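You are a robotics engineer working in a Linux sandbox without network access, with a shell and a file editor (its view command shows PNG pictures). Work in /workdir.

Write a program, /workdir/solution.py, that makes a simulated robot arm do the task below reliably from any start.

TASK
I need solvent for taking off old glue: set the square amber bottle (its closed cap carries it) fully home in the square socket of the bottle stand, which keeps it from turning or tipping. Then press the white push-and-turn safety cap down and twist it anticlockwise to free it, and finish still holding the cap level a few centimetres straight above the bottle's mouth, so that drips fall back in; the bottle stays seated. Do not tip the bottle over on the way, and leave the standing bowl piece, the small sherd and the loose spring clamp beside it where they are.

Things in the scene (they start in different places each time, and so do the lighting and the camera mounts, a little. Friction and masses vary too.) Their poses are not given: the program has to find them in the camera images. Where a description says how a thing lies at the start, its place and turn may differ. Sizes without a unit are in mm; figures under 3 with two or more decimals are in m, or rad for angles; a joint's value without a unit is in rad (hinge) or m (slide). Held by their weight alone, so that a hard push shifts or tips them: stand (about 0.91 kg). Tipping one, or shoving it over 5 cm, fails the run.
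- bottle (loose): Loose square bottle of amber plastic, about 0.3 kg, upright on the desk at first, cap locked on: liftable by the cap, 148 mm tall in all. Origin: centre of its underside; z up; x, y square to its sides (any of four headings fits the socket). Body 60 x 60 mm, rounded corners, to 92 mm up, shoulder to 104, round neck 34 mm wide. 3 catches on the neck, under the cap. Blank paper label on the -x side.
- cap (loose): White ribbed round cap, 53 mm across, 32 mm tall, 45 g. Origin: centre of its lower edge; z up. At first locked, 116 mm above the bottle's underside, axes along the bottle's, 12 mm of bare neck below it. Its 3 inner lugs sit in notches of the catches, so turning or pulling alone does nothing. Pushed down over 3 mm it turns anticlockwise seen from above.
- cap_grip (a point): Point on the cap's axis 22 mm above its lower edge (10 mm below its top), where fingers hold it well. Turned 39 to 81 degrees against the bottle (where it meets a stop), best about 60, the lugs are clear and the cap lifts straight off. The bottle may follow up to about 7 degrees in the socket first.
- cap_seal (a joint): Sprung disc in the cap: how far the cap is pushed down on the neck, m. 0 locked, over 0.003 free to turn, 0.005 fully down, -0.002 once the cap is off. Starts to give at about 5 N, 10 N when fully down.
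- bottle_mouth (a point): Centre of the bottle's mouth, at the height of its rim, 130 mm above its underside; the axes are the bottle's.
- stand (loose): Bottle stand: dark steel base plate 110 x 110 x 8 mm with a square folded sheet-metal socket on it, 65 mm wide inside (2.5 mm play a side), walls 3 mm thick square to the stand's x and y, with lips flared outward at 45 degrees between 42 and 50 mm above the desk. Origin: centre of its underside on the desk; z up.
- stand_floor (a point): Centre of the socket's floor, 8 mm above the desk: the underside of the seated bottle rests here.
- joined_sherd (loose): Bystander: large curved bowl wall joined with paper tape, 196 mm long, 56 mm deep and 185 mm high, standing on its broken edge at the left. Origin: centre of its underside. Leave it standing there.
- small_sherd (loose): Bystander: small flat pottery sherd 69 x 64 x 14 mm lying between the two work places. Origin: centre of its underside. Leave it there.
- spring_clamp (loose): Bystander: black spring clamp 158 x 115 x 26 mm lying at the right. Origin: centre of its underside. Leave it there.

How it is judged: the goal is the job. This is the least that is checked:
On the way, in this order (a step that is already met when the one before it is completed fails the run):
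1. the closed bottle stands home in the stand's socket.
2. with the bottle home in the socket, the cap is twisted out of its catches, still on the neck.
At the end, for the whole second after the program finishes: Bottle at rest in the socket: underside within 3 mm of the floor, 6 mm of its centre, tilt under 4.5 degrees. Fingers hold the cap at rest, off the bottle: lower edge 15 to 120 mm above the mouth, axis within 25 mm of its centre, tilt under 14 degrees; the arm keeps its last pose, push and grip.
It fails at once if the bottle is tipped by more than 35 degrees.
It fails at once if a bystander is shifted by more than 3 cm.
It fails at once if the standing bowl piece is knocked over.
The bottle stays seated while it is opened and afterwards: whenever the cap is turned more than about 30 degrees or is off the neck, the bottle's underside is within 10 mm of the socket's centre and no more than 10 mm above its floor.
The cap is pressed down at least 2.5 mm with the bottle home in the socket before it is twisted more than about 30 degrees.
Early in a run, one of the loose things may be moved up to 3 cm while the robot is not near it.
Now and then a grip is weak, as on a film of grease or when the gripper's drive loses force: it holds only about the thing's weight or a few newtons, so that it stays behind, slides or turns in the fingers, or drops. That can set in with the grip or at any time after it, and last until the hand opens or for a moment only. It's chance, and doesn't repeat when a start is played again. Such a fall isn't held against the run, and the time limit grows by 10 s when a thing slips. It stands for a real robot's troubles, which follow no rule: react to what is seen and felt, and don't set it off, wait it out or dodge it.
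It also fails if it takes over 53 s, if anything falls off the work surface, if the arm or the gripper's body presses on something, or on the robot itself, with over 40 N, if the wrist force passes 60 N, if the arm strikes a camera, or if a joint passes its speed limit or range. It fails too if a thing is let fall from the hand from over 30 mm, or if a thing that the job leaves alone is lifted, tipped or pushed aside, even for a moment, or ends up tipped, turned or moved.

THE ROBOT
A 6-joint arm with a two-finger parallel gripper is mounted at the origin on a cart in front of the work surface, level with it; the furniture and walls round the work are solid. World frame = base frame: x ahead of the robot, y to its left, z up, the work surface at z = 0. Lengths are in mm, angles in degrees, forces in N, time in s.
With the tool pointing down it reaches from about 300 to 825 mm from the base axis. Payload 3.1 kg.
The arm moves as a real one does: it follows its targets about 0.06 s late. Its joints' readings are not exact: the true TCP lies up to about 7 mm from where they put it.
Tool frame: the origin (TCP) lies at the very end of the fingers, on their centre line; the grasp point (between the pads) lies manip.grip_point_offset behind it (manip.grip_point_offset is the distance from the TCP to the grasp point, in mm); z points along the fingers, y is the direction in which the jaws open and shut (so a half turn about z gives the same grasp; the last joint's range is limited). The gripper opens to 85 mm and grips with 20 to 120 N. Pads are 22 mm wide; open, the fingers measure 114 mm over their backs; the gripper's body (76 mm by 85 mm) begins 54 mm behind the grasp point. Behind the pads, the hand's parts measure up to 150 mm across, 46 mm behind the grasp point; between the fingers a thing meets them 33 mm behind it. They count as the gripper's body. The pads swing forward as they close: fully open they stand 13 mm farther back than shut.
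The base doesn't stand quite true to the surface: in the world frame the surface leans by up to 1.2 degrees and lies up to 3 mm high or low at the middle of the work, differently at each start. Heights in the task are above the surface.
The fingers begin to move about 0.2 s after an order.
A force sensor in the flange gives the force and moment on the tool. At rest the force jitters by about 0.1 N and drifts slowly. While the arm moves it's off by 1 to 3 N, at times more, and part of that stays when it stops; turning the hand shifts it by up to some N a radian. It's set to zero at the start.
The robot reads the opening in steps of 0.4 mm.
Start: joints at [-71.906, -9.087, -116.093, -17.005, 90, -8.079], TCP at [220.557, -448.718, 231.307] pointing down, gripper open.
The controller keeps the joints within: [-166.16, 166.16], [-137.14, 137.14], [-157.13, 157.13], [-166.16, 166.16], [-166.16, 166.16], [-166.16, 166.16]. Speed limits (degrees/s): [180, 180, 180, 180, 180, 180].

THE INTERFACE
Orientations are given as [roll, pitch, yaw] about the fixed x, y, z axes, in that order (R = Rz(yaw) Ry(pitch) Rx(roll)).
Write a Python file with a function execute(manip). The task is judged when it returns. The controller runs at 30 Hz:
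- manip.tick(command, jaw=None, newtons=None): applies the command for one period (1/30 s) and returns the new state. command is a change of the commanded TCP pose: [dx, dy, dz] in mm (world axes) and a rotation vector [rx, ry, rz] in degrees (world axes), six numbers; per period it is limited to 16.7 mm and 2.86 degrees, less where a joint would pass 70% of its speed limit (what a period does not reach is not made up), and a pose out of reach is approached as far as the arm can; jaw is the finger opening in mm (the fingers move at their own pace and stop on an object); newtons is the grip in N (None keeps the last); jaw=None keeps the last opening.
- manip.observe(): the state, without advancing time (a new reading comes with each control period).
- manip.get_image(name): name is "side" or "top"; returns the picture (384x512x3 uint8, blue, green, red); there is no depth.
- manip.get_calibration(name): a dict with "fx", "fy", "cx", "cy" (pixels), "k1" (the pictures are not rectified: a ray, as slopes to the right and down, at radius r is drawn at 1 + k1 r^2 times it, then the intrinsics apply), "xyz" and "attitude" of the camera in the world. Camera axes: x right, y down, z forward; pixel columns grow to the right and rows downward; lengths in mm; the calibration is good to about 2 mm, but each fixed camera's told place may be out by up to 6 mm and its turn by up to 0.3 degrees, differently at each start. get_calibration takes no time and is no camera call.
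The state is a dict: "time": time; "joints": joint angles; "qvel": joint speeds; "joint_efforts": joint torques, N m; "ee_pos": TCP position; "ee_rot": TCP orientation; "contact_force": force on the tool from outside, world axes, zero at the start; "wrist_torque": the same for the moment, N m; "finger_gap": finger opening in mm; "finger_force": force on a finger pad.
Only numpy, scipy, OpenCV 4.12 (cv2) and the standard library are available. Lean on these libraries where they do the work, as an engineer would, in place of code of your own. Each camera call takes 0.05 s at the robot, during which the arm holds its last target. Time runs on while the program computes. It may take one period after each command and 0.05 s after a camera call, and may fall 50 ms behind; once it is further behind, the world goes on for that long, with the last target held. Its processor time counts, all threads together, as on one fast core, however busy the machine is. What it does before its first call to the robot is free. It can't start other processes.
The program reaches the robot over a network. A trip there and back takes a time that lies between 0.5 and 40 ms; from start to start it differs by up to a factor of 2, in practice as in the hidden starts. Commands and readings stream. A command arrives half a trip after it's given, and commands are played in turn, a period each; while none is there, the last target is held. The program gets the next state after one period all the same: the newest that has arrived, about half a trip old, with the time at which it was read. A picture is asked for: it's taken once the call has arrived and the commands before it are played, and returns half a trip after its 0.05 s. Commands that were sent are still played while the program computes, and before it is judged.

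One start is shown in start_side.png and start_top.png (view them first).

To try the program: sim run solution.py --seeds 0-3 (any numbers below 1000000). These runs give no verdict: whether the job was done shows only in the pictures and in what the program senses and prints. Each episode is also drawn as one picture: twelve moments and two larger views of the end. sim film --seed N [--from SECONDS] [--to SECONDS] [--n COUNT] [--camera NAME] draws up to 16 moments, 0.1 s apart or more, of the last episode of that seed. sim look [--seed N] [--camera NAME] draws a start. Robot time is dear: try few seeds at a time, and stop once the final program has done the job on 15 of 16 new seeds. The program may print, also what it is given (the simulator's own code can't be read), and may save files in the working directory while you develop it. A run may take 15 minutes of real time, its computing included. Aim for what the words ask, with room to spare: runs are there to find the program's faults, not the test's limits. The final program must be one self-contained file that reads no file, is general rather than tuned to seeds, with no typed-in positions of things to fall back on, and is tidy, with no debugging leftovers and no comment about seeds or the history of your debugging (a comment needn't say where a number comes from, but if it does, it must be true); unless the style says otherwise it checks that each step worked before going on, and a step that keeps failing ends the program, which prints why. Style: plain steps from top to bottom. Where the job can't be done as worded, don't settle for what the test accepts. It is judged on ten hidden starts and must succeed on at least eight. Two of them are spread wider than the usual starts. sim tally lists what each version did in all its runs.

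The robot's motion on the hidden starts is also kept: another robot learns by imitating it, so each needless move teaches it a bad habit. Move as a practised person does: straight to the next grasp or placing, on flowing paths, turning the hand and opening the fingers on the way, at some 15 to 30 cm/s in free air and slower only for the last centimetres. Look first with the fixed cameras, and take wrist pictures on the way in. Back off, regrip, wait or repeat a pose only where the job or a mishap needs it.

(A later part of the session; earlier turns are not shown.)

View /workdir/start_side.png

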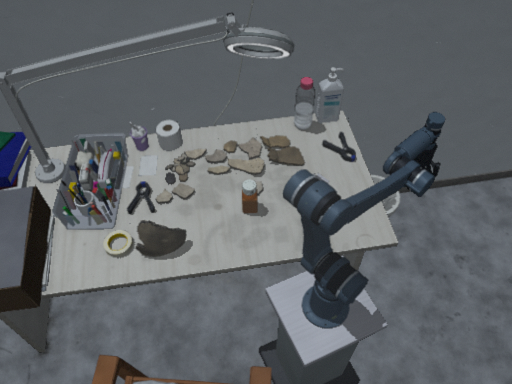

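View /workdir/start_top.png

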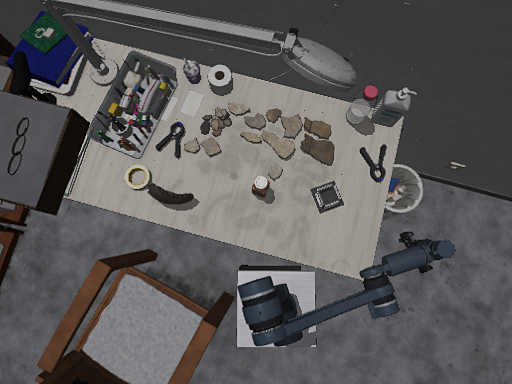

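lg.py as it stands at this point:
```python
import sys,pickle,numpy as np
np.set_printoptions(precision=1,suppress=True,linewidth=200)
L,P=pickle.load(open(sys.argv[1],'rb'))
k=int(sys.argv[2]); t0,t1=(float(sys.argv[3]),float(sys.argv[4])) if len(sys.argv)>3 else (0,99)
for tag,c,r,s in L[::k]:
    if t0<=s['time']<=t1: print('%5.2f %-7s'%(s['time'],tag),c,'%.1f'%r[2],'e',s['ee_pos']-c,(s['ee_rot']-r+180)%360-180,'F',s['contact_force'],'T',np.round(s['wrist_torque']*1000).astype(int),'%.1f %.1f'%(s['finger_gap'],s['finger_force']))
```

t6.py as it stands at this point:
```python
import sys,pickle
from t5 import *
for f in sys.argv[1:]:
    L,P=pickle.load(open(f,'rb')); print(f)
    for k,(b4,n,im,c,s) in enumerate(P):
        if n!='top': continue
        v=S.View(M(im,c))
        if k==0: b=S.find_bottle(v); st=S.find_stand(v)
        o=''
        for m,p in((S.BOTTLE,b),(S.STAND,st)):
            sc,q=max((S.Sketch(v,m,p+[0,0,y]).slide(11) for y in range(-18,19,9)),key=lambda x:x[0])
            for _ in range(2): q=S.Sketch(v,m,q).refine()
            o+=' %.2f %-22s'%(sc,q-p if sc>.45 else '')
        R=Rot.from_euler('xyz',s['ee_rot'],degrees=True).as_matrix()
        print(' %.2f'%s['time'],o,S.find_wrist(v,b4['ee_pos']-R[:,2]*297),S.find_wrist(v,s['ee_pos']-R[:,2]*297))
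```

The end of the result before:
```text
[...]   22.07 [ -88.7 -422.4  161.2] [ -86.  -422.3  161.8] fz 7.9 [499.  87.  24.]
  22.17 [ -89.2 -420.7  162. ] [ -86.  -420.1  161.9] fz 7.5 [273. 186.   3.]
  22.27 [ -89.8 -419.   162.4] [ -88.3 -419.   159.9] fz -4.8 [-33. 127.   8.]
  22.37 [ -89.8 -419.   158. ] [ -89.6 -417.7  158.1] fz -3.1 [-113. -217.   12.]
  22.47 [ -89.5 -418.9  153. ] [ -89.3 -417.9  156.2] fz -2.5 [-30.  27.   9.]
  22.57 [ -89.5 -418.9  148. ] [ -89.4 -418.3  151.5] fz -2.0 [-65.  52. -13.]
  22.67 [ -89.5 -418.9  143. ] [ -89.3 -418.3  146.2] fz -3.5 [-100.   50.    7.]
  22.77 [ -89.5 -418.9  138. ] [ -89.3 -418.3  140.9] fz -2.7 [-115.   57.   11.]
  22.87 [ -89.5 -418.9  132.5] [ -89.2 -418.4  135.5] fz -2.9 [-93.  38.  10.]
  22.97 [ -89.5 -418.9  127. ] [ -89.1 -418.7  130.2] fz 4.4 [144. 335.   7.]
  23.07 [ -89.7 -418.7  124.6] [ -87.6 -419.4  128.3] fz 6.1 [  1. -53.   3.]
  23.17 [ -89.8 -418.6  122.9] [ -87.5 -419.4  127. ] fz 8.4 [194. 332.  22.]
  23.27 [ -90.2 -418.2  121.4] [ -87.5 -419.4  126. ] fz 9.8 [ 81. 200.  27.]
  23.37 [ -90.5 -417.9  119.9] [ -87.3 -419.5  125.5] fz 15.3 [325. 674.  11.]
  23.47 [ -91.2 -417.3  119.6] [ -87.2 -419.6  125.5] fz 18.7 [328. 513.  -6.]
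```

```bash
cd /workdir; python3 lg.py data/r_1755_1007.pkl 2 6.2 10 | cut -c1-170; python3 t6.py data/r_1755_1007.pkl; python3 - <<'E'
import pickle,glob,numpy as np
np.set_printoptions(precision=1,suppress=True)
# reading minus target at the moment the fingers close, and its change across closing
for f in sorted(glob.glob('old/r_*')+glob.glob('data/r_*')):
    L,P=pickle.load(open(f,'rb')); i=[k for k,l in enumerate(L) if l[3]['finger_force']>30][0]
    e=lambda k:(L[k][3]['ee_pos']-L[k][1])[:2]
    print(f,e(i-5),e(i+2))
E
```

```text
 6.24 0       [513.8 -62.  196. ] -53.1 e [ 1.2 10.9 -3.7] [-0.2  0.4  0. ] F [-1.5  0.  -1.6] T [-113   45  -28] 51.3 63.3
 6.36 0       [511.2 -74.3 196. ] -53.1 e [ 2.  14.3 -3.1] [-0.   0.5  0.4] F [-2.6  0.7 -3. ] T [ 57 154 -24] 51.3 63.3
 6.42 0       [508.5 -87.3 196. ] -53.1 e [ 3.4 20.8 -2.3] [0.3 0.6 0.8] F [-0.8  5.8 -2.3] T [880 -86 -16] 51.3 63.4
 6.49 0       [ 505.7 -100.3  196. ] -53.1 e [ 2.8 16.  -2.1] [-0.1  0.2  0.5] F [-3.  -3.4 -4.5] T [-712  312   -5] 51.3 63.6
 6.56 0       [ 502.9 -113.4  196. ] -53.1 e [ 2.7 13.6 -2. ] [0.2 0.4 0.1] F [-2.6 -2.1 -5.3] T [ 88  55 -16] 51.3 63.7
 6.62 0       [ 500.1 -126.4  196. ] -53.1 e [ 2.2 12.4 -2.1] [-0.1  0.2  0.1] F [-1.6  0.3 -3.7] T [-184   54  -15] 51.3 63.6
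 6.69 0       [ 497.4 -139.5  196. ] -53.1 e [ 2.3 13.6 -2.1] [0.2 0.4 0.1] F [-2.2  1.6 -3.1] T [20 23 -8] 51.3 63.6
 6.76 0       [ 494.6 -152.5  196. ] -53.1 e [ 1.7 13.7 -2. ] [0.2 0.4 0.1] F [-1.9  1.3 -3. ] T [-44  11 -37] 51.3 63.6
 6.83 0       [ 491.8 -165.5  196. ] -53.1 e [ 0.8 14.1 -2.3] [0.2 0.4 0.1] F [-1.4  0.8 -2.9] T [-19   6 -20] 51.3 63.6
 6.89 0       [ 489.1 -178.5  196. ] -53.1 e [-0.3 14.5 -3.8] [0.1 0.5 0.1] F [-1.7  0.2 -3.5] T [ 7 78 -4] 51.3 63.6
 6.96 0       [ 486.7 -189.6  196. ] -53.1 e [-0.8 12.9 -3.8] [0.  0.5 0. ] F [-2.8 -0.5 -2.4] T [-55   7 -31] 51.3 63.6
 7.03 0       [ 484.8 -198.5  196. ] -53.1 e [-1.3 10.5 -3.6] [-0.1  0.4  0. ] F [-1.8 -1.2 -2.1] T [-73 -12   1] 51.3 63.6
 7.09 0       [ 483.4 -205.1  193.4] -53.1 e [-1.2  8.5 -0.8] [-0.1  0.4  0. ] F [-1.6 -0.6 -2.6] T [-77  69   0] 51.3 63.6
 7.16 0       [ 482.5 -209.6  191.5] -53.1 e [-0.9  6.  -0.6] [-0.   0.3  0. ] F [-0.9 -0.7 -2.8] T [-163    4  -20] 51.3 63.6
 7.28 0       [ 482.2 -211.8  189.9] -53.1 e [-1.5  2.5 -1. ] [-0.   0.3 -0. ] F [-2.6 -0.2 -3.7] T [-69 113  -9] 51.3 63.6
 7.34 0       [ 482.3 -212.4  185.9] -53.1 e [0.2 1.8 2.9] [0.1 0.  0.1] F [-1.7  0.4 -3.6] T [-17 -75  -4] 51.3 63.6
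 7.41 0       [ 482.3 -212.4  182.3] -53.1 e [ 1.7 -0.   5.1] [ 0.2 -0.2  0. ] F [-1.2  0.4 -3.4] T [ 23  23 -14] 51.3 63.6
 7.47 0       [ 482.3 -214.8  181.6] -53.1 e [2.3 1.1 4. ] [ 0.2 -0.3  0.1] F [-1.5  0.6 -1.9] T [ -9 -13 -38] 51.3 63.6
 7.54 0       [ 482.3 -217.8  183.9] -53.1 e [ 1.7  3.  -0.2] [ 0.2 -0.1  0.1] F [-1.9  0.8 -4.7] T [ 55  30 -32] 51.3 63.6
 7.61 0       [ 482.3 -219.2  185.1] -53.1 e [ 0.7  2.  -1.3] [ 0.1 -0.1  0.1] F [-0.9 -0.4 -4.3] T [-45 -41 -17] 51.3 63.6
 7.67 0       [ 482.3 -219.2  183.3] -53.1 e [-0.7 -0.4  0.4] [-0.  -0.1 -0.1] F [-1.7 -0.5 -3.3] T [-12  56 -19] 51.3 63.6
 7.74 0       [ 482.3 -219.2  179.9] -53.1 e [-0.6 -0.1  2.2] [-0.1  0.1 -0. ] F [-1.6  1.1 -3.4] T [ 75 102  -6] 51.3 63.6
 7.81 0       [ 482.2 -219.2  176.6] -53.1 e [ 0.7 -0.8  4.1] [ 0.  -0.1 -0. ] F [-0.8  0.6 -2.9] T [-29 -61 -20] 51.3 63.6
 7.88 0       [ 482.2 -219.2  173.3] -53.1 e [ 1.3 -1.6  5.3] [ 0.1 -0.3 -0.1] F [-1.   0.4 -2.2] T [-47 -43 -14] 51.3 63.6
 7.94 0       [ 482.2 -219.2  169.9] -53.1 e [ 0.7 -1.1  4.1] [ 0.  -0.1 -0. ] F [-1.8  0.3 -3.6] T [ 39  22 -14] 51.3 63.6
 8.01 0       [ 482.2 -219.1  166.7] -53.1 e [ 1.6 -0.6  4.6] [ 0.3 -0.2 -0. ] F [-2.4  1.7  4.3] T [142 204 -29] 51.3 64.4
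 8.07 0       [ 481.8 -218.7  166.2] -53.1 e [ 2.9 -0.3  3.7] [ 0.5 -0.3  0. ] F [-2.3  0.7  6.7] T [ 79 151 -40] 51.3 64.6
 8.14 0       [ 481.  -217.8  166.7] -53.1 e [3.5 0.3 2.1] [ 0.5 -0.2  0.1] F [-0.6  2.2  8.5] T [248  42  -9] 51.3 64.7
 8.21 0       [ 480.3 -216.8  167.2] -53.1 e [4.2 1.9 0.5] [ 0.4 -0.1  0.4] F [-1.7  1.9  7.4] T [276 112 -18] 51.3 64.7
 8.28 0       [ 479.8 -215.7  167.7] -53.1 e [ 4.4  2.6 -0.1] [ 0.4 -0.   0.5] F [-2.8  2.3  6.3] T [287  74  -9] 51.3 64.7
 8.34 0       [ 479.4 -214.6  168. ] -53.1 e [4.  0.9 0.1] [ 0.4 -0.1  0.4] F [-2.3  0.   4.1] T [-64  20 -20] 51.3 64.5
 8.41 0       [ 479.  -213.5  168.1] -53.1 e [ 3.4  0.2 -0. ] [ 0.3 -0.1  0.4] F [-1.1 -0.3  3.2] T [-127  -49    1] 51.3 64.4
 8.47 0       [ 478.6 -212.3  167.9] -53.1 e [ 2.6  0.  -0.1] [ 0.2 -0.1  0.3] F [-1.1  0.2  3.4] T [-83 -74  -1] 51.3 64.4
 8.54 0       [ 478.3 -211.2  167.6] -53.1 e [ 1.8 -0.3 -0. ] [ 0.2 -0.   0.2] F [-0.7 -0.1  2.6] T [-146  -91    6] 51.3 64.4
 8.61 0       [ 478.3 -210.   167.2] -53.1 e [ 1.2 -0.5  0.1] [ 0.1 -0.   0.1] F [-0.8  0.   2.4] T [-152 -107    8] 51.3 64.4
 8.68 0       [ 478.4 -208.8  166.8] -53.1 e [ 0.5 -0.6  0.1] [0.1 0.  0.1] F [-1.  -0.3  3. ] T [-146  -97   24] 51.3 64.4
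 8.74 0       [ 478.9 -207.7  166.5] -53.1 e [-0.1 -0.6 -0.1] [0.  0.  0.1] F [-1.2 -0.   3.1] T [-145  -87   24] 51.3 64.4
 8.81 0       [ 479.7 -206.8  166.2] -53.1 e [-1.  -0.8 -0. ] [-0.1  0.   0. ] F [-0.9 -0.3  2.8] T [-169  -89   15] 51.3 64.4
 8.88 0       [ 480.8 -206.3  165.8] -53.1 e [-2.1 -1.2  0.4] [-0.3 -0.1  0. ] F [-1.4 -0.7  3.2] T [-187  -62   34] 51.3 64.4
 8.94 0       [ 482.  -206.2  165.6] -53.1 e [-3.  -0.5  0.4] [-0.4 -0.1  0. ] F [-1.9 -0.2  3.4] T [-136  -37   18] 51.3 64.3
 9.01 0       [ 483.2 -206.4  165.5] -53.1 e [-3.2  1.3 -0.6] [-0.2  0.1  0.1] F [-1.5  0.5  4.9] T [-17 -27  16] 51.3 64.5
 9.07 0       [ 484.4 -206.6  165.6] -53.1 e [-2.8  2.7 -1.6] [-0.   0.3  0.1] F [-1.9  1.5  4.4] T [ 40 107   5] 51.3 64.5
 9.14 0       [ 485.5 -206.7  165.7] -53.1 e [-2.6  1.6 -1.1] [-0.1  0.2  0.1] F [-2.5  0.7  4.7] T [ 36 214  -5] 51.3 64.5
 9.21 0       [ 486.7 -206.9  165.8] -53.1 e [-2.3  0.8 -0.8] [-0.2  0.1  0. ] F [-3.3  2.   5.2] T [ 91 319 -33] 51.3 64.6
 9.28 0       [ 486.5 -206.8  164.6] -53.1 e [-0.9  0.1  0.7] [-0.2 -0.   0. ] F [-3.2  2.5  6.8] T [170 343 -47] 51.3 64.6
 9.34 0       [ 486.2 -206.6  163.5] -53.1 e [0.3 0.1 1.7] [ 0.  -0.1  0. ] F [-3.4  2.2  7.1] T [220 393 -24] 51.3 64.7
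 9.41 0       [ 485.8 -206.3  162.3] -53.1 e [ 1.3 -0.6  3.1] [ 0.1 -0.2  0. ] F [-3.1  1.8  7.4] T [133 424  -9] 51.3 64.7
 9.47 0       [ 485.4 -206.1  161.2] -53.1 e [ 2.2 -1.3  4.5] [ 0.1 -0.4  0. ] F [-2.7  1.7  6.9] T [125 397 -43] 51.3 64.7
 9.54 0       [ 484.9 -205.9  160.1] -53.1 e [ 2.9 -1.2  5.3] [ 0.2 -0.4  0. ] F [-2.8  1.6  8.3] T [275 437 -39] 51.3 64.7
 9.61 0       [ 484.5 -205.6  159. ] -53.1 e [ 3.3 -0.8  5.4] [ 0.3 -0.4  0. ] F [-3.6  3.   9.2] T [476 482  16] 51.3 65.0
 9.68 0       [ 484.  -205.1  157.9] -53.1 e [ 3.8 -1.2  6.1] [ 0.4 -0.5  0. ] F [-3.2  3.2 10.5] T [576 435  24] 51.3 65.1
 9.74 0       [ 483.5 -204.4  157. ] -53.1 e [ 4.2 -1.5  6.5] [ 0.4 -0.5  0.1] F [-3.8  3.9 13.2] T [607 518  30] 51.3 65.4
 9.81 0       [ 482.8 -203.5  156.1] -53.1 e [ 4.9 -1.6  6.7] [ 0.5 -0.6  0.1] F [-4.6  4.9 16.7] T [798 560  16] 51.3 65.8
 9.88 0       [ 482.8 -203.5  158. ] -53.1 e [ 4.6 -0.8  4. ] [ 0.4 -0.6  0.1] F [-4.2  5.2 15.7] T [702 527 -25] 51.3 65.8
 9.94 0       [ 482.8 -203.5  163.5] -53.1 e [ 3.5 -0.6 -1.4] [ 0.3 -0.4  0.1] F [-2.2  2.  10.1] T [168 267 -42] 51.3 65.1
data/r_1755_1007.pkl
 0.05  0.81 [ 0.1 -0.   0.5]       0.76 [-0.   0.   0.1]       [-4. -8.] [-4. -8.]
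 2.67  0.79 [-0.1  0.3  1.4]       0.73 [ -0.8 -23.7  -0.1]    [-3.  -7.5] [ -6. -16.]
 3.56  0.20                        0.73 [ -0.8 -23.7  -0.1]    [-2.5 -9. ] [ -2.5 -10.5]
 4.65  0.15                        0.73 [ -0.8 -23.7  -0.1]    [-2. -9.] [-2. -9.]
 6.29  0.32                        0.73 [ -0.8 -23.7  -0.1]    [-3. -9.] [-1.5 -2.5]
 7.24  0.22                        0.44                        [-3.  -8.5] [-2.5 -6. ]
 15.69  0.79 [4.7 2.8 1.4]          0.39                        [-3. -8.] [-3. -8.]
 16.52  0.79 [4.7 3.2 1.3]          0.73 [  0.5 -24.4  -1.4]    [-2.5 -6.5] [ -1.5 -14. ]
 17.41  0.16                        0.73 [  0.4 -24.3  -1.4]    [-3.5 -9. ] [ -1. -10.]
 18.46  0.14                        0.73 [  0.4 -24.4  -1.4]    [-2.5 -9. ] [-2. -9.]
 20.04  0.31                        0.73 [  0.4 -24.3  -1.5]    [-3. -9.] [-1.5 -2. ]
 21.00  0.23                        0.46 [  0.9 -23.5  -2.6]    [-3.5 -8.5] [-2.5 -6.5]
 26.60  0.23                        0.47 [  6.3 -20.8   1.8]    [-3. -8.] [-3. -8.]
data/r_1324_569.pkl [0.9 0.6] [ 1.  -0.2]
data/r_1423_686.pkl [ 0.8 -0.7] [-0.5 -2.3]
data/r_1513_488.pkl [0.4 1.9] [0.7 0.7]
data/r_1755_1007.pkl [ 1.3 -0.7] [ 1.  -0.3]
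data/r_1966_689.pkl [0.6 0.1] [ 0.1 -1.8]
old/r_1423_686.pkl [ 0.8 -0.7] [-0.5 -2.4]
old/r_1480_818.pkl [ 1.8 -1.7] [ 1.2 -0.5]
old/r_1497_817.pkl [ 1.5 -3.2] [ 1.2 -2.3]
old/r_1532_830.pkl [-0.  -0.2] [ 0.1 -0.7]
old/r_1577_586.pkl [0.5 0.4] [ 0.8 -0.9]
old/r_1624_345.pkl [ 0.9 -0.7] [ 0.4 -1. ]
old/r_1651_466.pkl [1.4 0.3] [ 1.1 -1.5]
old/r_1669_825.pkl [0.8 0.4] [0.8 0.3]
old/r_1685_459.pkl [1.5 1. ] [1.  0.1]
old/r_1744_591.pkl [1.3 0.6] [ 1.1 -0. ]
old/r_1745_833.pkl [-0.5 -1.6] [ 0.1 -1.3]
old/r_1782_574.pkl [0.7 0.1] [ 0.2 -1.7]
old/r_1837_808.pkl [0.5 0.9] [ 0.9 -1. ]
old/r_1887_688.pkl [0.9 0.9] [ 0.3 -0.8]
old/r_1952_498.pkl [ 0.6 -0.1] [-0.2 -1.8]
old/r_1966_689.pkl [0.6 0.1] [ 0.1 -1.8]
old/r_1990_582.pkl [ 0.6 -0.7] [ 0.  -1.4]
old/r_2067_514.pkl [0.9 0.9] [0.7 0.8]
old/r_2086_795.pkl [0.4 0.1] [ 0.6 -0.4]
old/r_2141_775.pkl [0.5 0.8] [ 1.4 -1. ]
```

```bash
cd /workdir && cat solution.py
```

```bash
cd /workdir && sim tally | tail -60; cat endv.py
```

```text
"""Seat the amber bottle in its stand, twist its safety cap free and hold the cap above the mouth.

Things are located by fitting simple solid models to the top camera's picture. The same camera
sees the round top of the wrist, which ties what it sees to the arm's own coordinates. Seating,
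pressing and twisting go by feel. Units: mm, degrees, N, s.
"""
from collections import deque

import cv2
import numpy as np
from scipy.spatial.distance import cdist
from scipy.spatial.transform import Rotation

DT = 1 / 30
START_POSE = (220.557, -448.718, 231.307, -63.827)  # the arm's first target: x, y, z, yaw
WRIST_HEIGHT, WRIST_RADIUS = 293.0, 26.0            # flat top of the wrist, on the tool's axis
SENSOR_LEVER = 0.17                                 # m, from the force sensor to the cap

TRAVEL_Z = 200.0     # TCP height at which the open fingers pass over everything
AIM_Z = 175.0        # TCP height of the last look before the fingers go round the cap
GRIP_Z = 117.0       # TCP height for gripping the cap of the bottle on the desk
SEAT_Z = GRIP_Z + 8  # the same for the bottle in the socket
CARRY_Z = 196.0      # TCP height that takes the bottle over the socket's lips
FAST, MEDIUM, EASY = 280.0, 200.0, 150.0  # mm/s; a picture halts the arm briefly, so it is taken at EASY
OPEN, GRIP = 85.0, 60.0
PRESS = 20.0         # rise in upward force from carrying the bottle to pressing the cap fully down
STROKE = 5.0         # how far the cap goes down
TWIST = 66.0         # 60 degrees for the cap, the rest for the bottle's play in the socket
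NUDGE = 30.0         # a further turn too small to skip the range in which the lugs are clear
CAP_RISE = 62.0      # from fully pressed to about 4 cm above the mouth
BOTTLE_WEIGHT = 3.0
TRIES = 4


class Mishap(Exception):
    """A step did not work."""


# ---------------------------------------------------------------- models of the things

def rz(degrees):
    c, s = np.cos(np.radians(degrees)), np.sin(np.radians(degrees))
    return np.array([[c, -s, 0], [s, c, 0], [0, 0, 1]])


def ring(radius, z):
    return np.array([rz(a) @ [radius, 0, z] for a in range(0, 360, 20)])


def square(half, z, rounding=0.0):
    corner = np.array([rz(a) @ [rounding, 0, z] for a in (0, 45, 90)]) + [half - rounding, half - rounding, 0]
    return np.vstack([corner @ rz(a).T for a in range(0, 360, 90)])


def solid(colour, *outlines):
    """One convex patch: (points, outward normal or None, colour relative to the desk's)."""
    return [(np.vstack(outlines), None, np.ones(3) * colour)]


def four_sides(colour, low, high, normal):
    """A face on each of the four sides, between two edges given as (distance, half width, z)."""
    (x0, w0, z0), (x1, w1, z1) = low, high
    face = np.array([[x0, -w0, z0], [x0, w0, z0], [x1, w1, z1], [x1, -w1, z1]])
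    return [(face @ rz(a).T, rz(a) @ normal, np.ones(3) * colour) for a in range(0, 360, 90)]


AMBER, DARK_AMBER, LABEL = (0.12, 0.36, 0.68), (0.12, 0.2, 0.35), (0.2, 0.25, 0.35)
BOTTLE = (solid(DARK_AMBER, square(30, 0, 6), square(30, 92, 6))
          + four_sides(DARK_AMBER, (30, 28, 0), (30, 28, 92), (1, 0, 0))
          + four_sides(LABEL, (30, 22, 16), (30, 22, 74), (1, 0, 0))
          + solid(AMBER, square(30, 92, 6), ring(17, 104))
          + four_sides(AMBER, (30, 28, 92), (14, 12, 104), (0.6, 0, 0.8))
          + solid(0.55, ring(26.5, 116), ring(26.5, 148))
          + solid(1.1, ring(26.5, 148)))
STAND = (solid(0.25, square(55, 0), square(55, 8))
         + solid(0.3, square(55, 8))
         + four_sides(0.75, (35.5, 30, 10), (46, 30, 10), (0, 0, 1))
         + solid(0.3, square(32.5, 8))
         + four_sides(0.35, (32.5, 32.5, 8), (32.5, 32.5, 42), (-1, 0, 0))
         + four_sides(0.35, (35.5, 35.5, 8), (35.5, 35.5, 42), (1, 0, 0))
         + four_sides(0.75, (33, 33, 42), (42, 33, 51), (0, 0, 1)))


# ---------------------------------------------------------------- seeing

def grid(xs, ys, z):
    return np.stack(np.broadcast_arrays(xs[None, :], ys[:, None], z), -1).astype(float)


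def in_reach(points):
    radius = np.hypot(points[..., 0], points[..., 1])
    return (radius > 270) & (radius < 850) & (points[..., 0] > 150)


def vivid(colours):
    """Give hue more weight than brightness, which shadows change."""
    return colours @ (2.5 * np.eye(3) - 0.5).astype(np.float32)


def capped(colours):
    """Cap the brightness, so that lit and shadowed desk look much alike."""
    return np.float32(colours * 0.75 / np.maximum(colours.mean(-1, keepdims=True), 0.75))


class View:
    """One picture from the top camera, with its colours taken relative to the desk's."""

    def __init__(self, manip):
        image = manip.get_image("top").astype(np.float32)
        cal = manip.get_calibration("top")
        self.k1 = cal["k1"]
        self.focal, self.centre = np.array([cal["fx"], cal["fy"]]), np.array([cal["cx"], cal["cy"]])
        self.eye = np.asarray(cal["xyz"], float)
        self.rot = Rotation.from_euler("xyz", cal["attitude"], degrees=True).as_matrix()
        self.image = image
        desk = self.sample(grid(np.arange(300, 600, 25), np.arange(-350, 350, 25), 0))
        self.image = image / np.percentile(desk, 70, axis=(0, 1)).astype(np.float32)

    def project(self, points):
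        p = (points - self.eye) @ self.rot
        slope = p[..., :2] / p[..., 2:]
        return slope * (1 + self.k1 * (slope ** 2).sum(-1, keepdims=True)) * self.focal + self.centre

    def at_height(self, pixels, z):
        """The points at height z that are drawn at these pixels."""
        drawn = (np.reshape(pixels, (-1, 1, 2)) - self.centre) / self.focal
        slope = cv2.undistortPoints(drawn, np.eye(3), np.array([self.k1, 0, 0, 0]))[:, 0]
        rays = np.c_[slope, np.ones(len(slope))] @ self.rot.T
        return self.eye + rays * (z - self.eye[2]) / rays[:, 2:]

    def sample(self, points):
        return cv2.remap(self.image, self.project(points).astype(np.float32), None, cv2.INTER_LINEAR)


class Sketch:
    """A model drawn into a small window of a view, for comparison with the picture.

    A pose is (x, y, yaw) on the desk. The backdrop is split in sectors, so it may hold shadows.
    """
    FINE, SECTORS, MARGIN = 4, 12, 3

    def __init__(self, view, model, pose):
        self.view, self.pose = view, pose
        eye = (view.eye - [pose[0], pose[1], 0]) @ rz(pose[2])
        faces = [(p, colour) for p, normal, colour in model if normal is None or (eye - p[0]) @ normal > 0]
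        self.points = np.vstack([p for p, _ in faces])
        self.splits = np.cumsum([len(p) for p, _ in faces])[:-1]
        self.palette = vivid(np.vstack([np.full((self.SECTORS, 3), 0.95)] + [colour for _, colour in faces]))
        pixels = self.pixels(pose)
        self.corner = np.floor(pixels.min(0)).astype(int) - self.MARGIN
        self.width, self.height = np.ceil(pixels.max(0)).astype(int) + self.MARGIN + 1 - self.corner
        v, u = np.mgrid[:self.height * self.FINE, :self.width * self.FINE] // self.FINE
        turn = np.arctan2(v - self.height / 2, u - self.width / 2) / (2 * np.pi) % 1
        self.backdrop = (turn * self.SECTORS).astype(np.uint8)
        self.cells = (v * self.width + u).ravel() * len(self.palette)

    def pixels(self, pose):
        return self.view.project(self.points @ rz(pose[2]).T + [pose[0], pose[1], 0])

    def window(self, pad=0):
        rows = np.arange(-pad, self.height + pad) + self.corner[1]
        columns = np.arange(-pad, self.width + pad) + self.corner[0]
        return vivid(self.view.image.take(rows, 0, mode="clip").take(columns, 1, mode="clip"))

    def cover(self, pose):
        """The share of each pixel that each face covers."""
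        fine = (self.pixels(pose) - self.corner + 0.5) * self.FINE - 0.5
        labels = self.backdrop.copy()
        for k, face in enumerate(np.split(np.round(fine * 16).astype(np.int32), self.splits)):
            cv2.fillConvexPoly(labels, cv2.convexHull(face), self.SECTORS + k, cv2.LINE_8, 4)
        counts = np.bincount(self.cells + labels.ravel(), minlength=self.width * self.height * len(self.palette))
        return counts.reshape(-1, len(self.palette)) / self.FINE ** 2

    def slide(self, pad):
        """The best match within pad pixels: (correlation, pose)."""
        template = np.float32(self.cover(self.pose) @ capped(self.palette)).reshape(self.height, self.width, 3)
        scores = cv2.matchTemplate(capped(self.window(pad)), template, cv2.TM_CCOEFF_NORMED)
        _, score, _, at = cv2.minMaxLoc(scores)
        middle = self.view.project(np.r_[self.pose[:2], 40]) + at - pad
        return score, np.r_[self.view.at_height(middle, 40)[0, :2], self.pose[2]]

    def refine(self):
        """Robust Gauss-Newton steps on the pose; each face takes the colour that suits it best."""
        inside = (self.cover(self.pose)[:, self.SECTORS:].sum(1) > 0.5).reshape(self.height, self.width)
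        near = cv2.distanceTransform(np.uint8(~inside), cv2.DIST_L2, 3).ravel() <= self.MARGIN
        seen = self.window().reshape(-1, 3)[near]

        def misfit(pose, weight):
            cover = self.cover(pose)[near]
            weighted = (cover * weight).T
            colours = np.linalg.solve(weighted @ cover + 0.3 * np.eye(len(self.palette)),
                                      weighted @ seen + 0.3 * self.palette)
            return cover @ colours - seen

        pose, weight, steps = self.pose, np.ones((len(seen), 1)), np.diag([1.5, 1.5, 3.0])
        for _ in range(4):
            error = misfit(pose, weight)
            weight = 1 / (1 + (error ** 2).mean(1, keepdims=True) / 0.2 ** 2)
            root = np.sqrt(weight)
            slopes = [((misfit(pose + d, weight) - misfit(pose - d, weight)) * root).ravel() / 2 for d in steps]
            move = np.linalg.lstsq(np.transpose(slopes), -(error * root).ravel(), rcond=None)[0]
            pose = pose + np.clip(1.5 * move, -2, 2) @ steps
        return pose


def best_match(view, model, places, yaws, pad, least):
    """The model's pose near one of the places, or None if nothing there looks enough like it."""
    matches = [Sketch(view, model, np.r_[place[:2], yaw]).slide(pad) for place in places for yaw in yaws]
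    score, pose = max(matches, key=lambda match: match[0], default=(0, None))
    if score < least:
        return None
    for _ in range(2):
        pose = Sketch(view, model, pose).refine()
    return pose


def find_again(view, model, pose):
    """A thing may have been moved a little; where it is hidden, the earlier pose stands."""
    found = best_match(view, model, [pose], pose[2] + np.arange(-18, 19, 9), 11, 0.5)
    return pose if found is None else found


def find_bottle(view):
    """Try the model on the largest amber patches within reach."""
    blue, green, red = cv2.split(cv2.GaussianBlur(view.image, (0, 0), 1.0))
    amber = (red - green > 0.2 * red + 0.02) & (green > blue - 0.03) & (red - blue > 0.3 * red)
    _, _, stats, centres = cv2.connectedComponentsWithStats(cv2.dilate(np.uint8(amber), np.ones((3, 3))))
    places = view.at_height(centres, 90)[1:]
    areas = stats[1:, cv2.CC_STAT_AREA] * in_reach(places)
    largest = [places[k] for k in np.argsort(-areas)[:3] if areas[k] > 15]
    return best_match(view, BOTTLE, largest, range(0, 90, 9), 10, 0.5)


def find_stand(view):
    """Match a dark square with a bright rim in it against a plan of the desk, then fit the model."""
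    plan = grid(np.arange(100, 900, 6), np.arange(-660, 660, 6), 15)
    shade = np.minimum(view.sample(plan).mean(2), 1)
    patch = grid(np.arange(-72, 73, 6), np.arange(-72, 73, 6), 0)
    plan, scores = plan[12:-12, 12:-12], []
    for yaw in range(0, 90, 15):
        out = abs(patch @ rz(yaw)).max(-1)
        template = np.float32(((out > 28) & (out < 43)) | (out > 56))
        scores.append(cv2.matchTemplate(shade, cv2.GaussianBlur(template, (0, 0), 0.7), cv2.TM_CCOEFF_NORMED))
    scores, places = np.max(scores, 0) * in_reach(plan), []
    for _ in range(3):
        column, row = cv2.minMaxLoc(scores)[3]
        places.append(plan[row, column])
        cv2.circle(scores, (column, row), 10, 0, -1)
    return best_match(view, STAND, places, range(0, 90, 13), 4, 0.6)


def find_tall_things(view, bottle, stand):
    """Where the bowl piece may reach up to the hand: large dark patches, taken at finger height."""
    plan = grid(np.arange(200, 800, 5), np.arange(-600, 600, 5), 0)
    dark = view.sample(plan).mean(2) < 0.42
    for pose, radius in ((bottle, 60), (stand, 85)):
        dark &= np.linalg.norm(plan[..., :2] - pose[:2], axis=-1) > radius
    dark = cv2.morphologyEx(np.uint8(dark), cv2.MORPH_OPEN, np.ones((2, 2))) > 0
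    dark &= plan[..., 1] > (bottle[1] + stand[1]) / 2  # the bowl piece stands at the left
    if not dark.any():
        return np.empty((0, 2))
    return view.at_height(view.project(plan[dark][::3]), 130)[:, :2]


def find_wrist(view, expected):
    """How far from the expected point the evenly coloured top of the wrist is seen, or None."""
    span = np.arange(-56, 56.1, 0.5)
    radius = np.hypot(*np.meshgrid(span, span))
    patch = view.sample(grid(expected[0] + span, expected[1] + span, expected[2]))
    colour = np.median(patch[radius < 9], axis=0)
    alike = np.exp(-((patch - colour) ** 2).sum(2) / (0.22 * np.linalg.norm(colour)) ** 2).astype(np.float32)
    slack = 48  # cells by which the disc may slide each way
    disc = np.float32(radius < WRIST_RADIUS - 1)[slack:-slack, slack:-slack]
    _, score, _, at = cv2.minMaxLoc(cv2.matchTemplate(alike, disc, cv2.TM_CCOEFF_NORMED))
    return (np.array(at) - slack) * 0.5 if score > 0.6 else None


# ---------------------------------------------------------------- moving and feeling

def limited(vector, size):
    return vector * min(1, size / max(np.linalg.norm(vector), 1e-9))


def braking(gap, top, rate):
    """Velocity along gap from which a steady deceleration stops at its end."""
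    return limited(gap / DT, min(top, np.sqrt(2 * rate * np.linalg.norm(gap) + (rate * DT) ** 2) - rate * DT))


class Arm:
    """Drives the downward-pointing hand smoothly. A pose is (x, y, z, yaw)."""

    def __init__(self, manip):
        self.manip = manip
        self.pose, self.velocity, self.jaw = np.array(START_POSE), np.zeros(4), OPEN
        self.states = deque([manip.observe()], maxlen=30)
        self.offset = np.zeros(2)  # where the camera sees the hand, less where the arm reckons it
        self.hanging = 0.0         # upward force with the bottle hanging from the hand
        self.idle = np.zeros(3)    # moments with nothing touching

    def step(self, velocity):
        change = velocity - self.velocity
        self.velocity += np.r_[limited(change[:2], 800 * DT), limited(change[2:3], 800 * DT),
                               limited(change[3:], 300 * DT)]
        dx, dy, dz, turn = move = self.velocity * DT
        self.pose = self.pose + move
        self.states.append(self.manip.tick([dx, dy, dz, 0, 0, turn], self.jaw, GRIP))

    def go(self, goal, within=0.3, speed=FAST, as_long_as=lambda: True):
        """Head for the goal until within the given distance. False if the condition ends the move."""
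        while np.linalg.norm(gap := goal - self.pose) > within:
            if not as_long_as():
                return False
            linear = np.r_[braking(gap[:2], speed, 550), braking(gap[2:3], speed, 550)]
            self.step(np.r_[limited(linear, speed), braking(gap[3:], 60, 200)])
        return True

    def bring(self, goal, within, speed=FAST):
        """The same with the bottle in the hand."""
        if not self.go(goal, within, speed, self.holding):
            raise Mishap("the bottle slipped out of the fingers")

    def hold(self, seconds):
        for _ in range(round(seconds / DT)):
            self.step(np.zeros(4))

    def above(self, thing, z, yaw):
        """The pose that puts the hand over a thing the camera has seen."""
        return np.r_[thing[:2] - self.offset, z, yaw]

    def at_height(self, z):
        return np.r_[self.pose[:2], z, self.pose[3]]

    def aim(self):
        """Look at the wrist to bring the camera's and the arm's coordinates together."""
        state = self.states[-1]
        axis = Rotation.from_euler("xyz", state["ee_rot"], degrees=True).apply([0, 0, 1])
        offset = find_wrist(View(self.manip), state["ee_pos"] - WRIST_HEIGHT * axis)
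        if offset is not None:
            self.offset = offset

    def height(self):
        """The TCP's height as read; under load it is some mm off its target."""
        return self.states[-1]["ee_pos"][2]

    def recent(self, key, count):
        return np.array([state[key] for state in list(self.states)[-count:]])

    def push(self, count=2):
        """Upward force on the hand."""
        return self.recent("contact_force", count)[:, 2].mean()

    def load(self, count=2):
        """Upward force on the hand, counted from carrying the bottle."""
        return self.push(count) - self.hanging

    def moments(self, count=2):
        return self.recent("wrist_torque", count).mean(0)

    def side_force(self):
        """Level force on the hand, taken from the moments, which drift less than the forces."""
        mx, my, _ = self.moments() - self.idle
        return np.array([-my, mx]) / SENSOR_LEVER

    def give(self, gain):
        """Level velocity that yields to a sideways load."""
        force = self.side_force()
        return limited(gain * (force - limited(force, 0.7)), 20)

    def holding(self):
        return 47 < self.states[-1]["finger_gap"] < 56

    def firm(self):
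        """Holding, with no more than a moment's dip in the grip."""
        return self.holding() and self.recent("finger_force", 4).max() > GRIP / 3

    def close(self):
        self.jaw = 0.0
        for _ in range(45):
            self.step(np.zeros(4))
            gaps = self.recent("finger_gap", 3)
            if gaps[-1] < 70 and np.ptp(gaps) < 0.5:
                break

    def release(self):
        self.jaw = OPEN
        for _ in range(45):
            self.step(np.zeros(4))
            if self.states[-1]["finger_gap"] > OPEN - 8 and not self.velocity.any():
                break


# ---------------------------------------------------------------- seating the bottle

def bearing(place):
    return np.degrees(np.arctan2(place[1], place[0]))


def nearest_turn(angle):
    """The smallest turn that is the same to a square."""
    return (angle + 45) % 90 - 45


def choose_yaws(now, bottle, stand, tall):
    """Hand headings for picking and placing: little turning, fingers clear of the bowl piece."""
    def crowding(place, yaws):
        if abs(bearing(place) - np.array(yaws)).max() > 135:
            return np.inf  # too near the end of the last joint's range
        hand = [place[:2] + rz(yaw)[:2, 1] * out for yaw in yaws for out in (-55, 55)]
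        return max(0, 60 - cdist(hand, tall).min(initial=np.inf))

    def cost(option):
        pick, place = option
        squeeze = picks[pick] + crowding(stand, place + np.linspace(0, TWIST, 4))
        return 0.6 * abs(pick - now) + abs(place - pick) + 6 * squeeze

    turn = nearest_turn(stand[2] - bottle[2])
    picks = {yaw: crowding(bottle, [yaw]) for yaw in now + np.arange(-90, 91, 5)}
    return min([(yaw, yaw + turn + quarter) for yaw in picks for quarter in (-90, 0, 90)], key=cost)


def grip_cap(arm, goal):
    """Take the open fingers round the cap and shut them."""
    free = arm.push(6)
    if not arm.go(goal, within=8, speed=120, as_long_as=lambda: arm.push() - free < 8):
        raise Mishap("the hand came down on something")
    arm.jaw = 0.0  # the fingers start late enough for the hand to arrive first
    arm.go(goal, speed=120)
    arm.close()
    if not arm.holding():
        raise Mishap("the fingers missed the cap")


def set_down(arm, z):
    """Lower what the fingers still hold until it stands, at about this TCP height, and let go."""
    arm.go(arm.at_height(z - 5), speed=50, as_long_as=lambda: arm.holding() and arm.load() < 9)
    arm.release()


def press_down(arm, seat_z):
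    """Lower the hand, yielding sideways, until the bottle stands and its cap is pressed fully down.

    False if the fingers slide on the cap or lose it instead.
    """
    touched = None
    while (load := arm.load()) < PRESS - 1:
        z = arm.pose[2]
        touched = (touched or z) if load > 5 else None
        sliding = z < seat_z - 30 or (touched and touched - z > 16) or (z < seat_z + 8 and not arm.firm())
        if sliding or not arm.holding():
            return False
        arm.step(np.r_[arm.give(4), -np.interp(load, [3, 6, PRESS], [55, 20, 10]), 0])
    return True


def step_aside(arm):
    """Let go, and swing the arm to the right, out of the camera's way."""
    arm.release()
    up = arm.at_height(TRAVEL_Z + 25)
    arm.go(up, within=20)
    swing = min(np.degrees(260 / np.hypot(*up[:2])), bearing(up) - bearing(START_POSE) + 5)
    arm.go(np.r_[rz(-swing) @ up[:3], up[3]])


class Scene:
    """What is known of the things on the desk."""

    def __init__(self):
        self.bottle = self.stand = self.tall = None

    def survey(self, view):
        self.bottle = find_bottle(view)
        self.stand = find_stand(view) if self.stand is None else find_again(view, STAND, self.stand)
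        if self.bottle is None:
            raise Mishap("no upright bottle is in sight")
        if self.stand is None:
            raise Mishap("the stand is not in sight")
        if self.tall is None:
            self.tall = find_tall_things(view, self.bottle, self.stand)


def reach_and_grip(arm, model, thing, z, yaw):
    """Reach over the thing, looking again on the way in, and grip the cap. Returns the thing's pose."""
    arm.go(arm.above(thing, TRAVEL_Z, yaw), within=170)
    arm.go(arm.above(thing, TRAVEL_Z, yaw), within=130, speed=EASY)
    thing = find_again(View(arm.manip), model, thing)
    arm.go(arm.above(thing, TRAVEL_Z, yaw), within=30, speed=MEDIUM)
    arm.go(arm.above(thing, AIM_Z, yaw), within=3, speed=EASY)
    arm.aim()
    arm.hanging, arm.idle = arm.push(12) - BOTTLE_WEIGHT, arm.moments(6)
    grip_cap(arm, arm.above(thing, z, yaw))
    return thing


def lift_bottle(arm):
    """Start straight up, far enough to know that the grip holds."""
    grip = arm.pose
    for attempt in range(TRIES):
        if attempt:
            print("Gripping again: the grip gave way while lifting the bottle")
            grip_cap(arm, grip)
        if arm.go(arm.at_height(CARRY_Z), within=CARRY_Z - GRIP_Z - 44, speed=MEDIUM, as_long_as=arm.firm):
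            return
        set_down(arm, GRIP_Z)
    raise Mishap("the grip keeps giving way")


def carry(arm, scene, yaw):
    """Bring the bottle over the socket, squared up to it, looking again on the way in."""
    def over_socket(z):
        return arm.above(scene.stand, z, yaw + nearest_turn(scene.stand[2] + hand_to_bottle - yaw))

    hand_to_bottle = arm.pose[3] - scene.bottle[2]
    arm.bring(over_socket(CARRY_Z), within=195)
    arm.bring(over_socket(CARRY_Z), within=155, speed=EASY)
    scene.stand = find_again(View(arm.manip), STAND, scene.stand)
    arm.bring(over_socket(CARRY_Z), within=15, speed=MEDIUM)
    arm.bring(over_socket(CARRY_Z - 5), within=2, speed=EASY)
    arm.hanging = arm.push(20)
    arm.aim()
    arm.bring(over_socket(CARRY_Z - 16), within=3, speed=60)
    arm.idle = arm.moments(6)


def enter_socket(arm):
    """Lower the bottle past the lips with a light touch: pressed hard, it sticks on their slope.

    While it rests on a lip, draw it the way that lip pushes.
    """
    downhill, resting = np.zeros(2), 0.0
    while arm.holding() and arm.height() > SEAT_Z + 17 and resting < 1.2:
        load = arm.load()
        if load > 3:
            downhill, resting = downhill + arm.side_force(), resting + DT
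            sideways = limited(4 * downhill, 18)
        else:
            downhill, sideways = np.zeros(2), arm.give(4)
        arm.step(np.r_[sideways, np.interp(load, [2, 4, 7, 10], [-50, -15, 0, 8]), 0])


def seat_bottle(arm, scene):
    """Carry the bottle by its cap into the socket, and end with the cap pressed down."""
    scene.survey(View(arm.manip))
    pick_yaw, place_yaw = choose_yaws(arm.pose[3], scene.bottle, scene.stand, scene.tall)
    fell_in = np.linalg.norm(scene.bottle[:2] - scene.stand[:2]) < 20
    if fell_in:
        reach_and_grip(arm, STAND, scene.stand, SEAT_Z, place_yaw)
    else:
        scene.bottle = reach_and_grip(arm, BOTTLE, scene.bottle, GRIP_Z, pick_yaw)
        scene.stand = find_again(View(arm.manip), STAND, scene.stand)
        lift_bottle(arm)
        carry(arm, scene, place_yaw)
        enter_socket(arm)

    if not press_down(arm, SEAT_Z):
        print("Gripping again: the fingers slid on the cap")
        arm.release()
        grip_cap(arm, arm.at_height(SEAT_Z))
        if not press_down(arm, SEAT_Z):
            raise Mishap("the fingers keep sliding on the cap")

    # A bottle caught on the lips stops over 30 mm too high; the desk's lean accounts for less than half that.
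    if arm.height() + STROKE > SEAT_Z + 20:
        if not fell_in:  # stand it where it was, for a fresh look and a fresh grip
            arm.bring(arm.at_height(CARRY_Z + 15), within=10)
            arm.bring(arm.above(scene.bottle, CARRY_Z, pick_yaw), within=10)
            arm.bring(arm.above(scene.bottle, GRIP_Z + 35, pick_yaw), within=5)
            set_down(arm, GRIP_Z)
        raise Mishap("the bottle does not go home in the socket")


# ---------------------------------------------------------------- taking the cap off

def twist(arm, angle):
    """Turn the pressed cap anticlockwise for as long as it stays pressed and yields. Returns the angle left."""
    goal, level, idle = arm.pose[3] + angle, arm.pose[2], arm.moments(6)[2]
    while (left := goal - arm.pose[3]) > 0.2:
        load = arm.load(3)
        if not arm.firm() or load < 10 or level - arm.pose[2] > 4 or idle - arm.moments()[2] > 0.4:
            break
        rise = np.clip(1.5 * (load - np.clip(load, PRESS - 2, PRESS + 5)), -8, 8)
        arm.step(np.r_[arm.give(2), rise, braking(np.array([left]), 55, 200)])
    return left


def feels_heavy(arm):
    """True if the bottle seems to hang from the cap. A doubtful reading is repeated at rest."""
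    if arm.load(3) > BOTTLE_WEIGHT / 2:
        return False
    arm.go(arm.at_height(arm.height()), speed=50)
    arm.hold(0.3)
    return arm.load(6) < BOTTLE_WEIGHT / 3


def lift_cap(arm, pressed_z, surely_free):
    """Raise the cap off the neck, slowly at first so that a locked one barely lifts the bottle.

    Returns "off", "heavy" or "slipped".
    """
    while arm.firm() and arm.height() < pressed_z + STROKE + 2:
        arm.step(np.r_[arm.give(1.5), 25, 0])
    if not arm.firm():
        return "slipped"
    if not surely_free and feels_heavy(arm):
        return "heavy"
    if not arm.go(arm.at_height(pressed_z + CAP_RISE), speed=120, as_long_as=arm.firm):
        return "slipped"
    arm.hold(0.4)
    if not surely_free and feels_heavy(arm):
        return "heavy"
    return "off" if arm.firm() else "slipped"


def remove_cap(arm):
    """Twist the pressed cap free and hold it above the mouth."""
    seat_z, last_yaw = arm.height() + STROKE + 1, arm.pose[3] + TWIST
    left, outcome, trouble, surely_free = TWIST, None, None, False
    for attempt in range(TRIES):
        if attempt:
            print("Gripping again:", trouble)
            raised = arm.push(6)
            set_down(arm, seat_z)
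            if outcome == "heavy":  # the sensor drifts, so weigh it against the open hand
                surely_free = arm.push(4) - raised < 0.6 * BOTTLE_WEIGHT
                left, outcome = 0 if surely_free else NUDGE, None
            grip_cap(arm, np.r_[arm.pose[:2], seat_z, last_yaw - left])
            if left and not press_down(arm, seat_z):
                trouble = "the fingers slid while pressing the cap"
                continue

        if left and (left := twist(arm, left)) > 6:
            left = min(left + 3, TWIST)
            trouble = "the cap slipped or stuck while it was twisted"
            continue
        left = 0

        pressed = arm.load() > PRESS / 2
        outcome = lift_cap(arm, arm.height() - (0 if pressed else STROKE), surely_free)
        if outcome == "off":
            return
        trouble = "the cap seems to be still locked" if outcome == "heavy" else "the grip on the cap gave way"
    raise Mishap(trouble)


def execute(manip):
    arm, scene = Arm(manip), Scene()
    try:
        for attempt in range(1, TRIES + 1):
            try:
                seat_bottle(arm, scene)
                break
            except Mishap as trouble:
                if attempt == TRIES:
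                    raise
                print("Retrying:", trouble)
                step_aside(arm)
        print("The bottle is home in the socket.")
        remove_cap(arm)
        print("The cap is off and held above the mouth.")
    except Mishap as trouble:
        arm.hold(0.5)
        print("Stopped:", trouble)
```

```text
versions 1-6: 16 runs
version 7, fC.py: 1 runs, on seeds 12; peak wrist force 23 N, highest fall 0 mm, largest shift of a thing to be left alone 0 mm
version 8, fD.py: 1 runs, on seeds 13; peak wrist force 25 N, highest fall 6 mm, largest shift of a thing to be left alone 0 mm
version 9, fA.py: 1 runs, on seeds 14; peak wrist force 22 N, highest fall 0 mm, largest shift of a thing to be left alone 0 mm
version 10, fC.py: 1 runs, on seeds 15; peak wrist force 21 N, highest fall 1 mm, largest shift of a thing to be left alone 0 mm
version 11, fE.py: 1 runs, on seeds 16; peak wrist force 23 N, highest fall 14 mm, largest shift of a thing to be left alone 0 mm
version 12, fF.py: 1 runs, on seeds 17; peak wrist force 20 N, highest fall 46 mm, largest shift of a thing to be left alone 0 mm
version 13, solution.py: 8 runs, on seeds 200-207; peak wrist force 24 N, highest fall 4 mm, largest shift of a thing to be left alone 0 mm
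version 14, dev.py: 2 runs, on seeds 201-202; peak wrist force 24 N, highest fall 3 mm, largest shift of a thing to be left alone 0 mm
version 15, dev.py: 2 runs, on seeds 201-202; peak wrist force 22 N, highest fall 0 mm, largest shift of a thing to be left alone 0 mm
version 16, fG.py: 1 runs, on seeds 18; peak wrist force 20 N, highest fall 0 mm, largest shift of a thing to be left alone 0 mm
version 17, fG.py: 1 runs, on seeds 19; peak wrist force 23 N, highest fall 0 mm, largest shift of a thing to be left alone 0 mm
version 18, fG.py: 1 runs, on seeds 20; peak wrist force 22 N, highest fall 2 mm, largest shift of a thing to be left alone 0 mm
The program as it stands hasn't run.
import sys,glob,cv2,os,numpy as np
r=[]
for s in sys.argv[1:]:
    f=max(glob.glob('pics/film_*_%s.png'%s),key=os.path.getmtime); im=cv2.imread(f)
    t=cv2.resize(im[675+110:675+310,600+130:600+470],None,fx=2.8,fy=2.8,interpolation=cv2.INTER_CUBIC); cv2.putText(t,s,(5,25),0,1,(0,255,255),2); r.append(t)
r+=[r[0]*0]*(len(r)%2)
cv2.imwrite('v.png',np.vstack([np.hstack(r[i:i+2]) for i in range(0,len(r),2)]))
```

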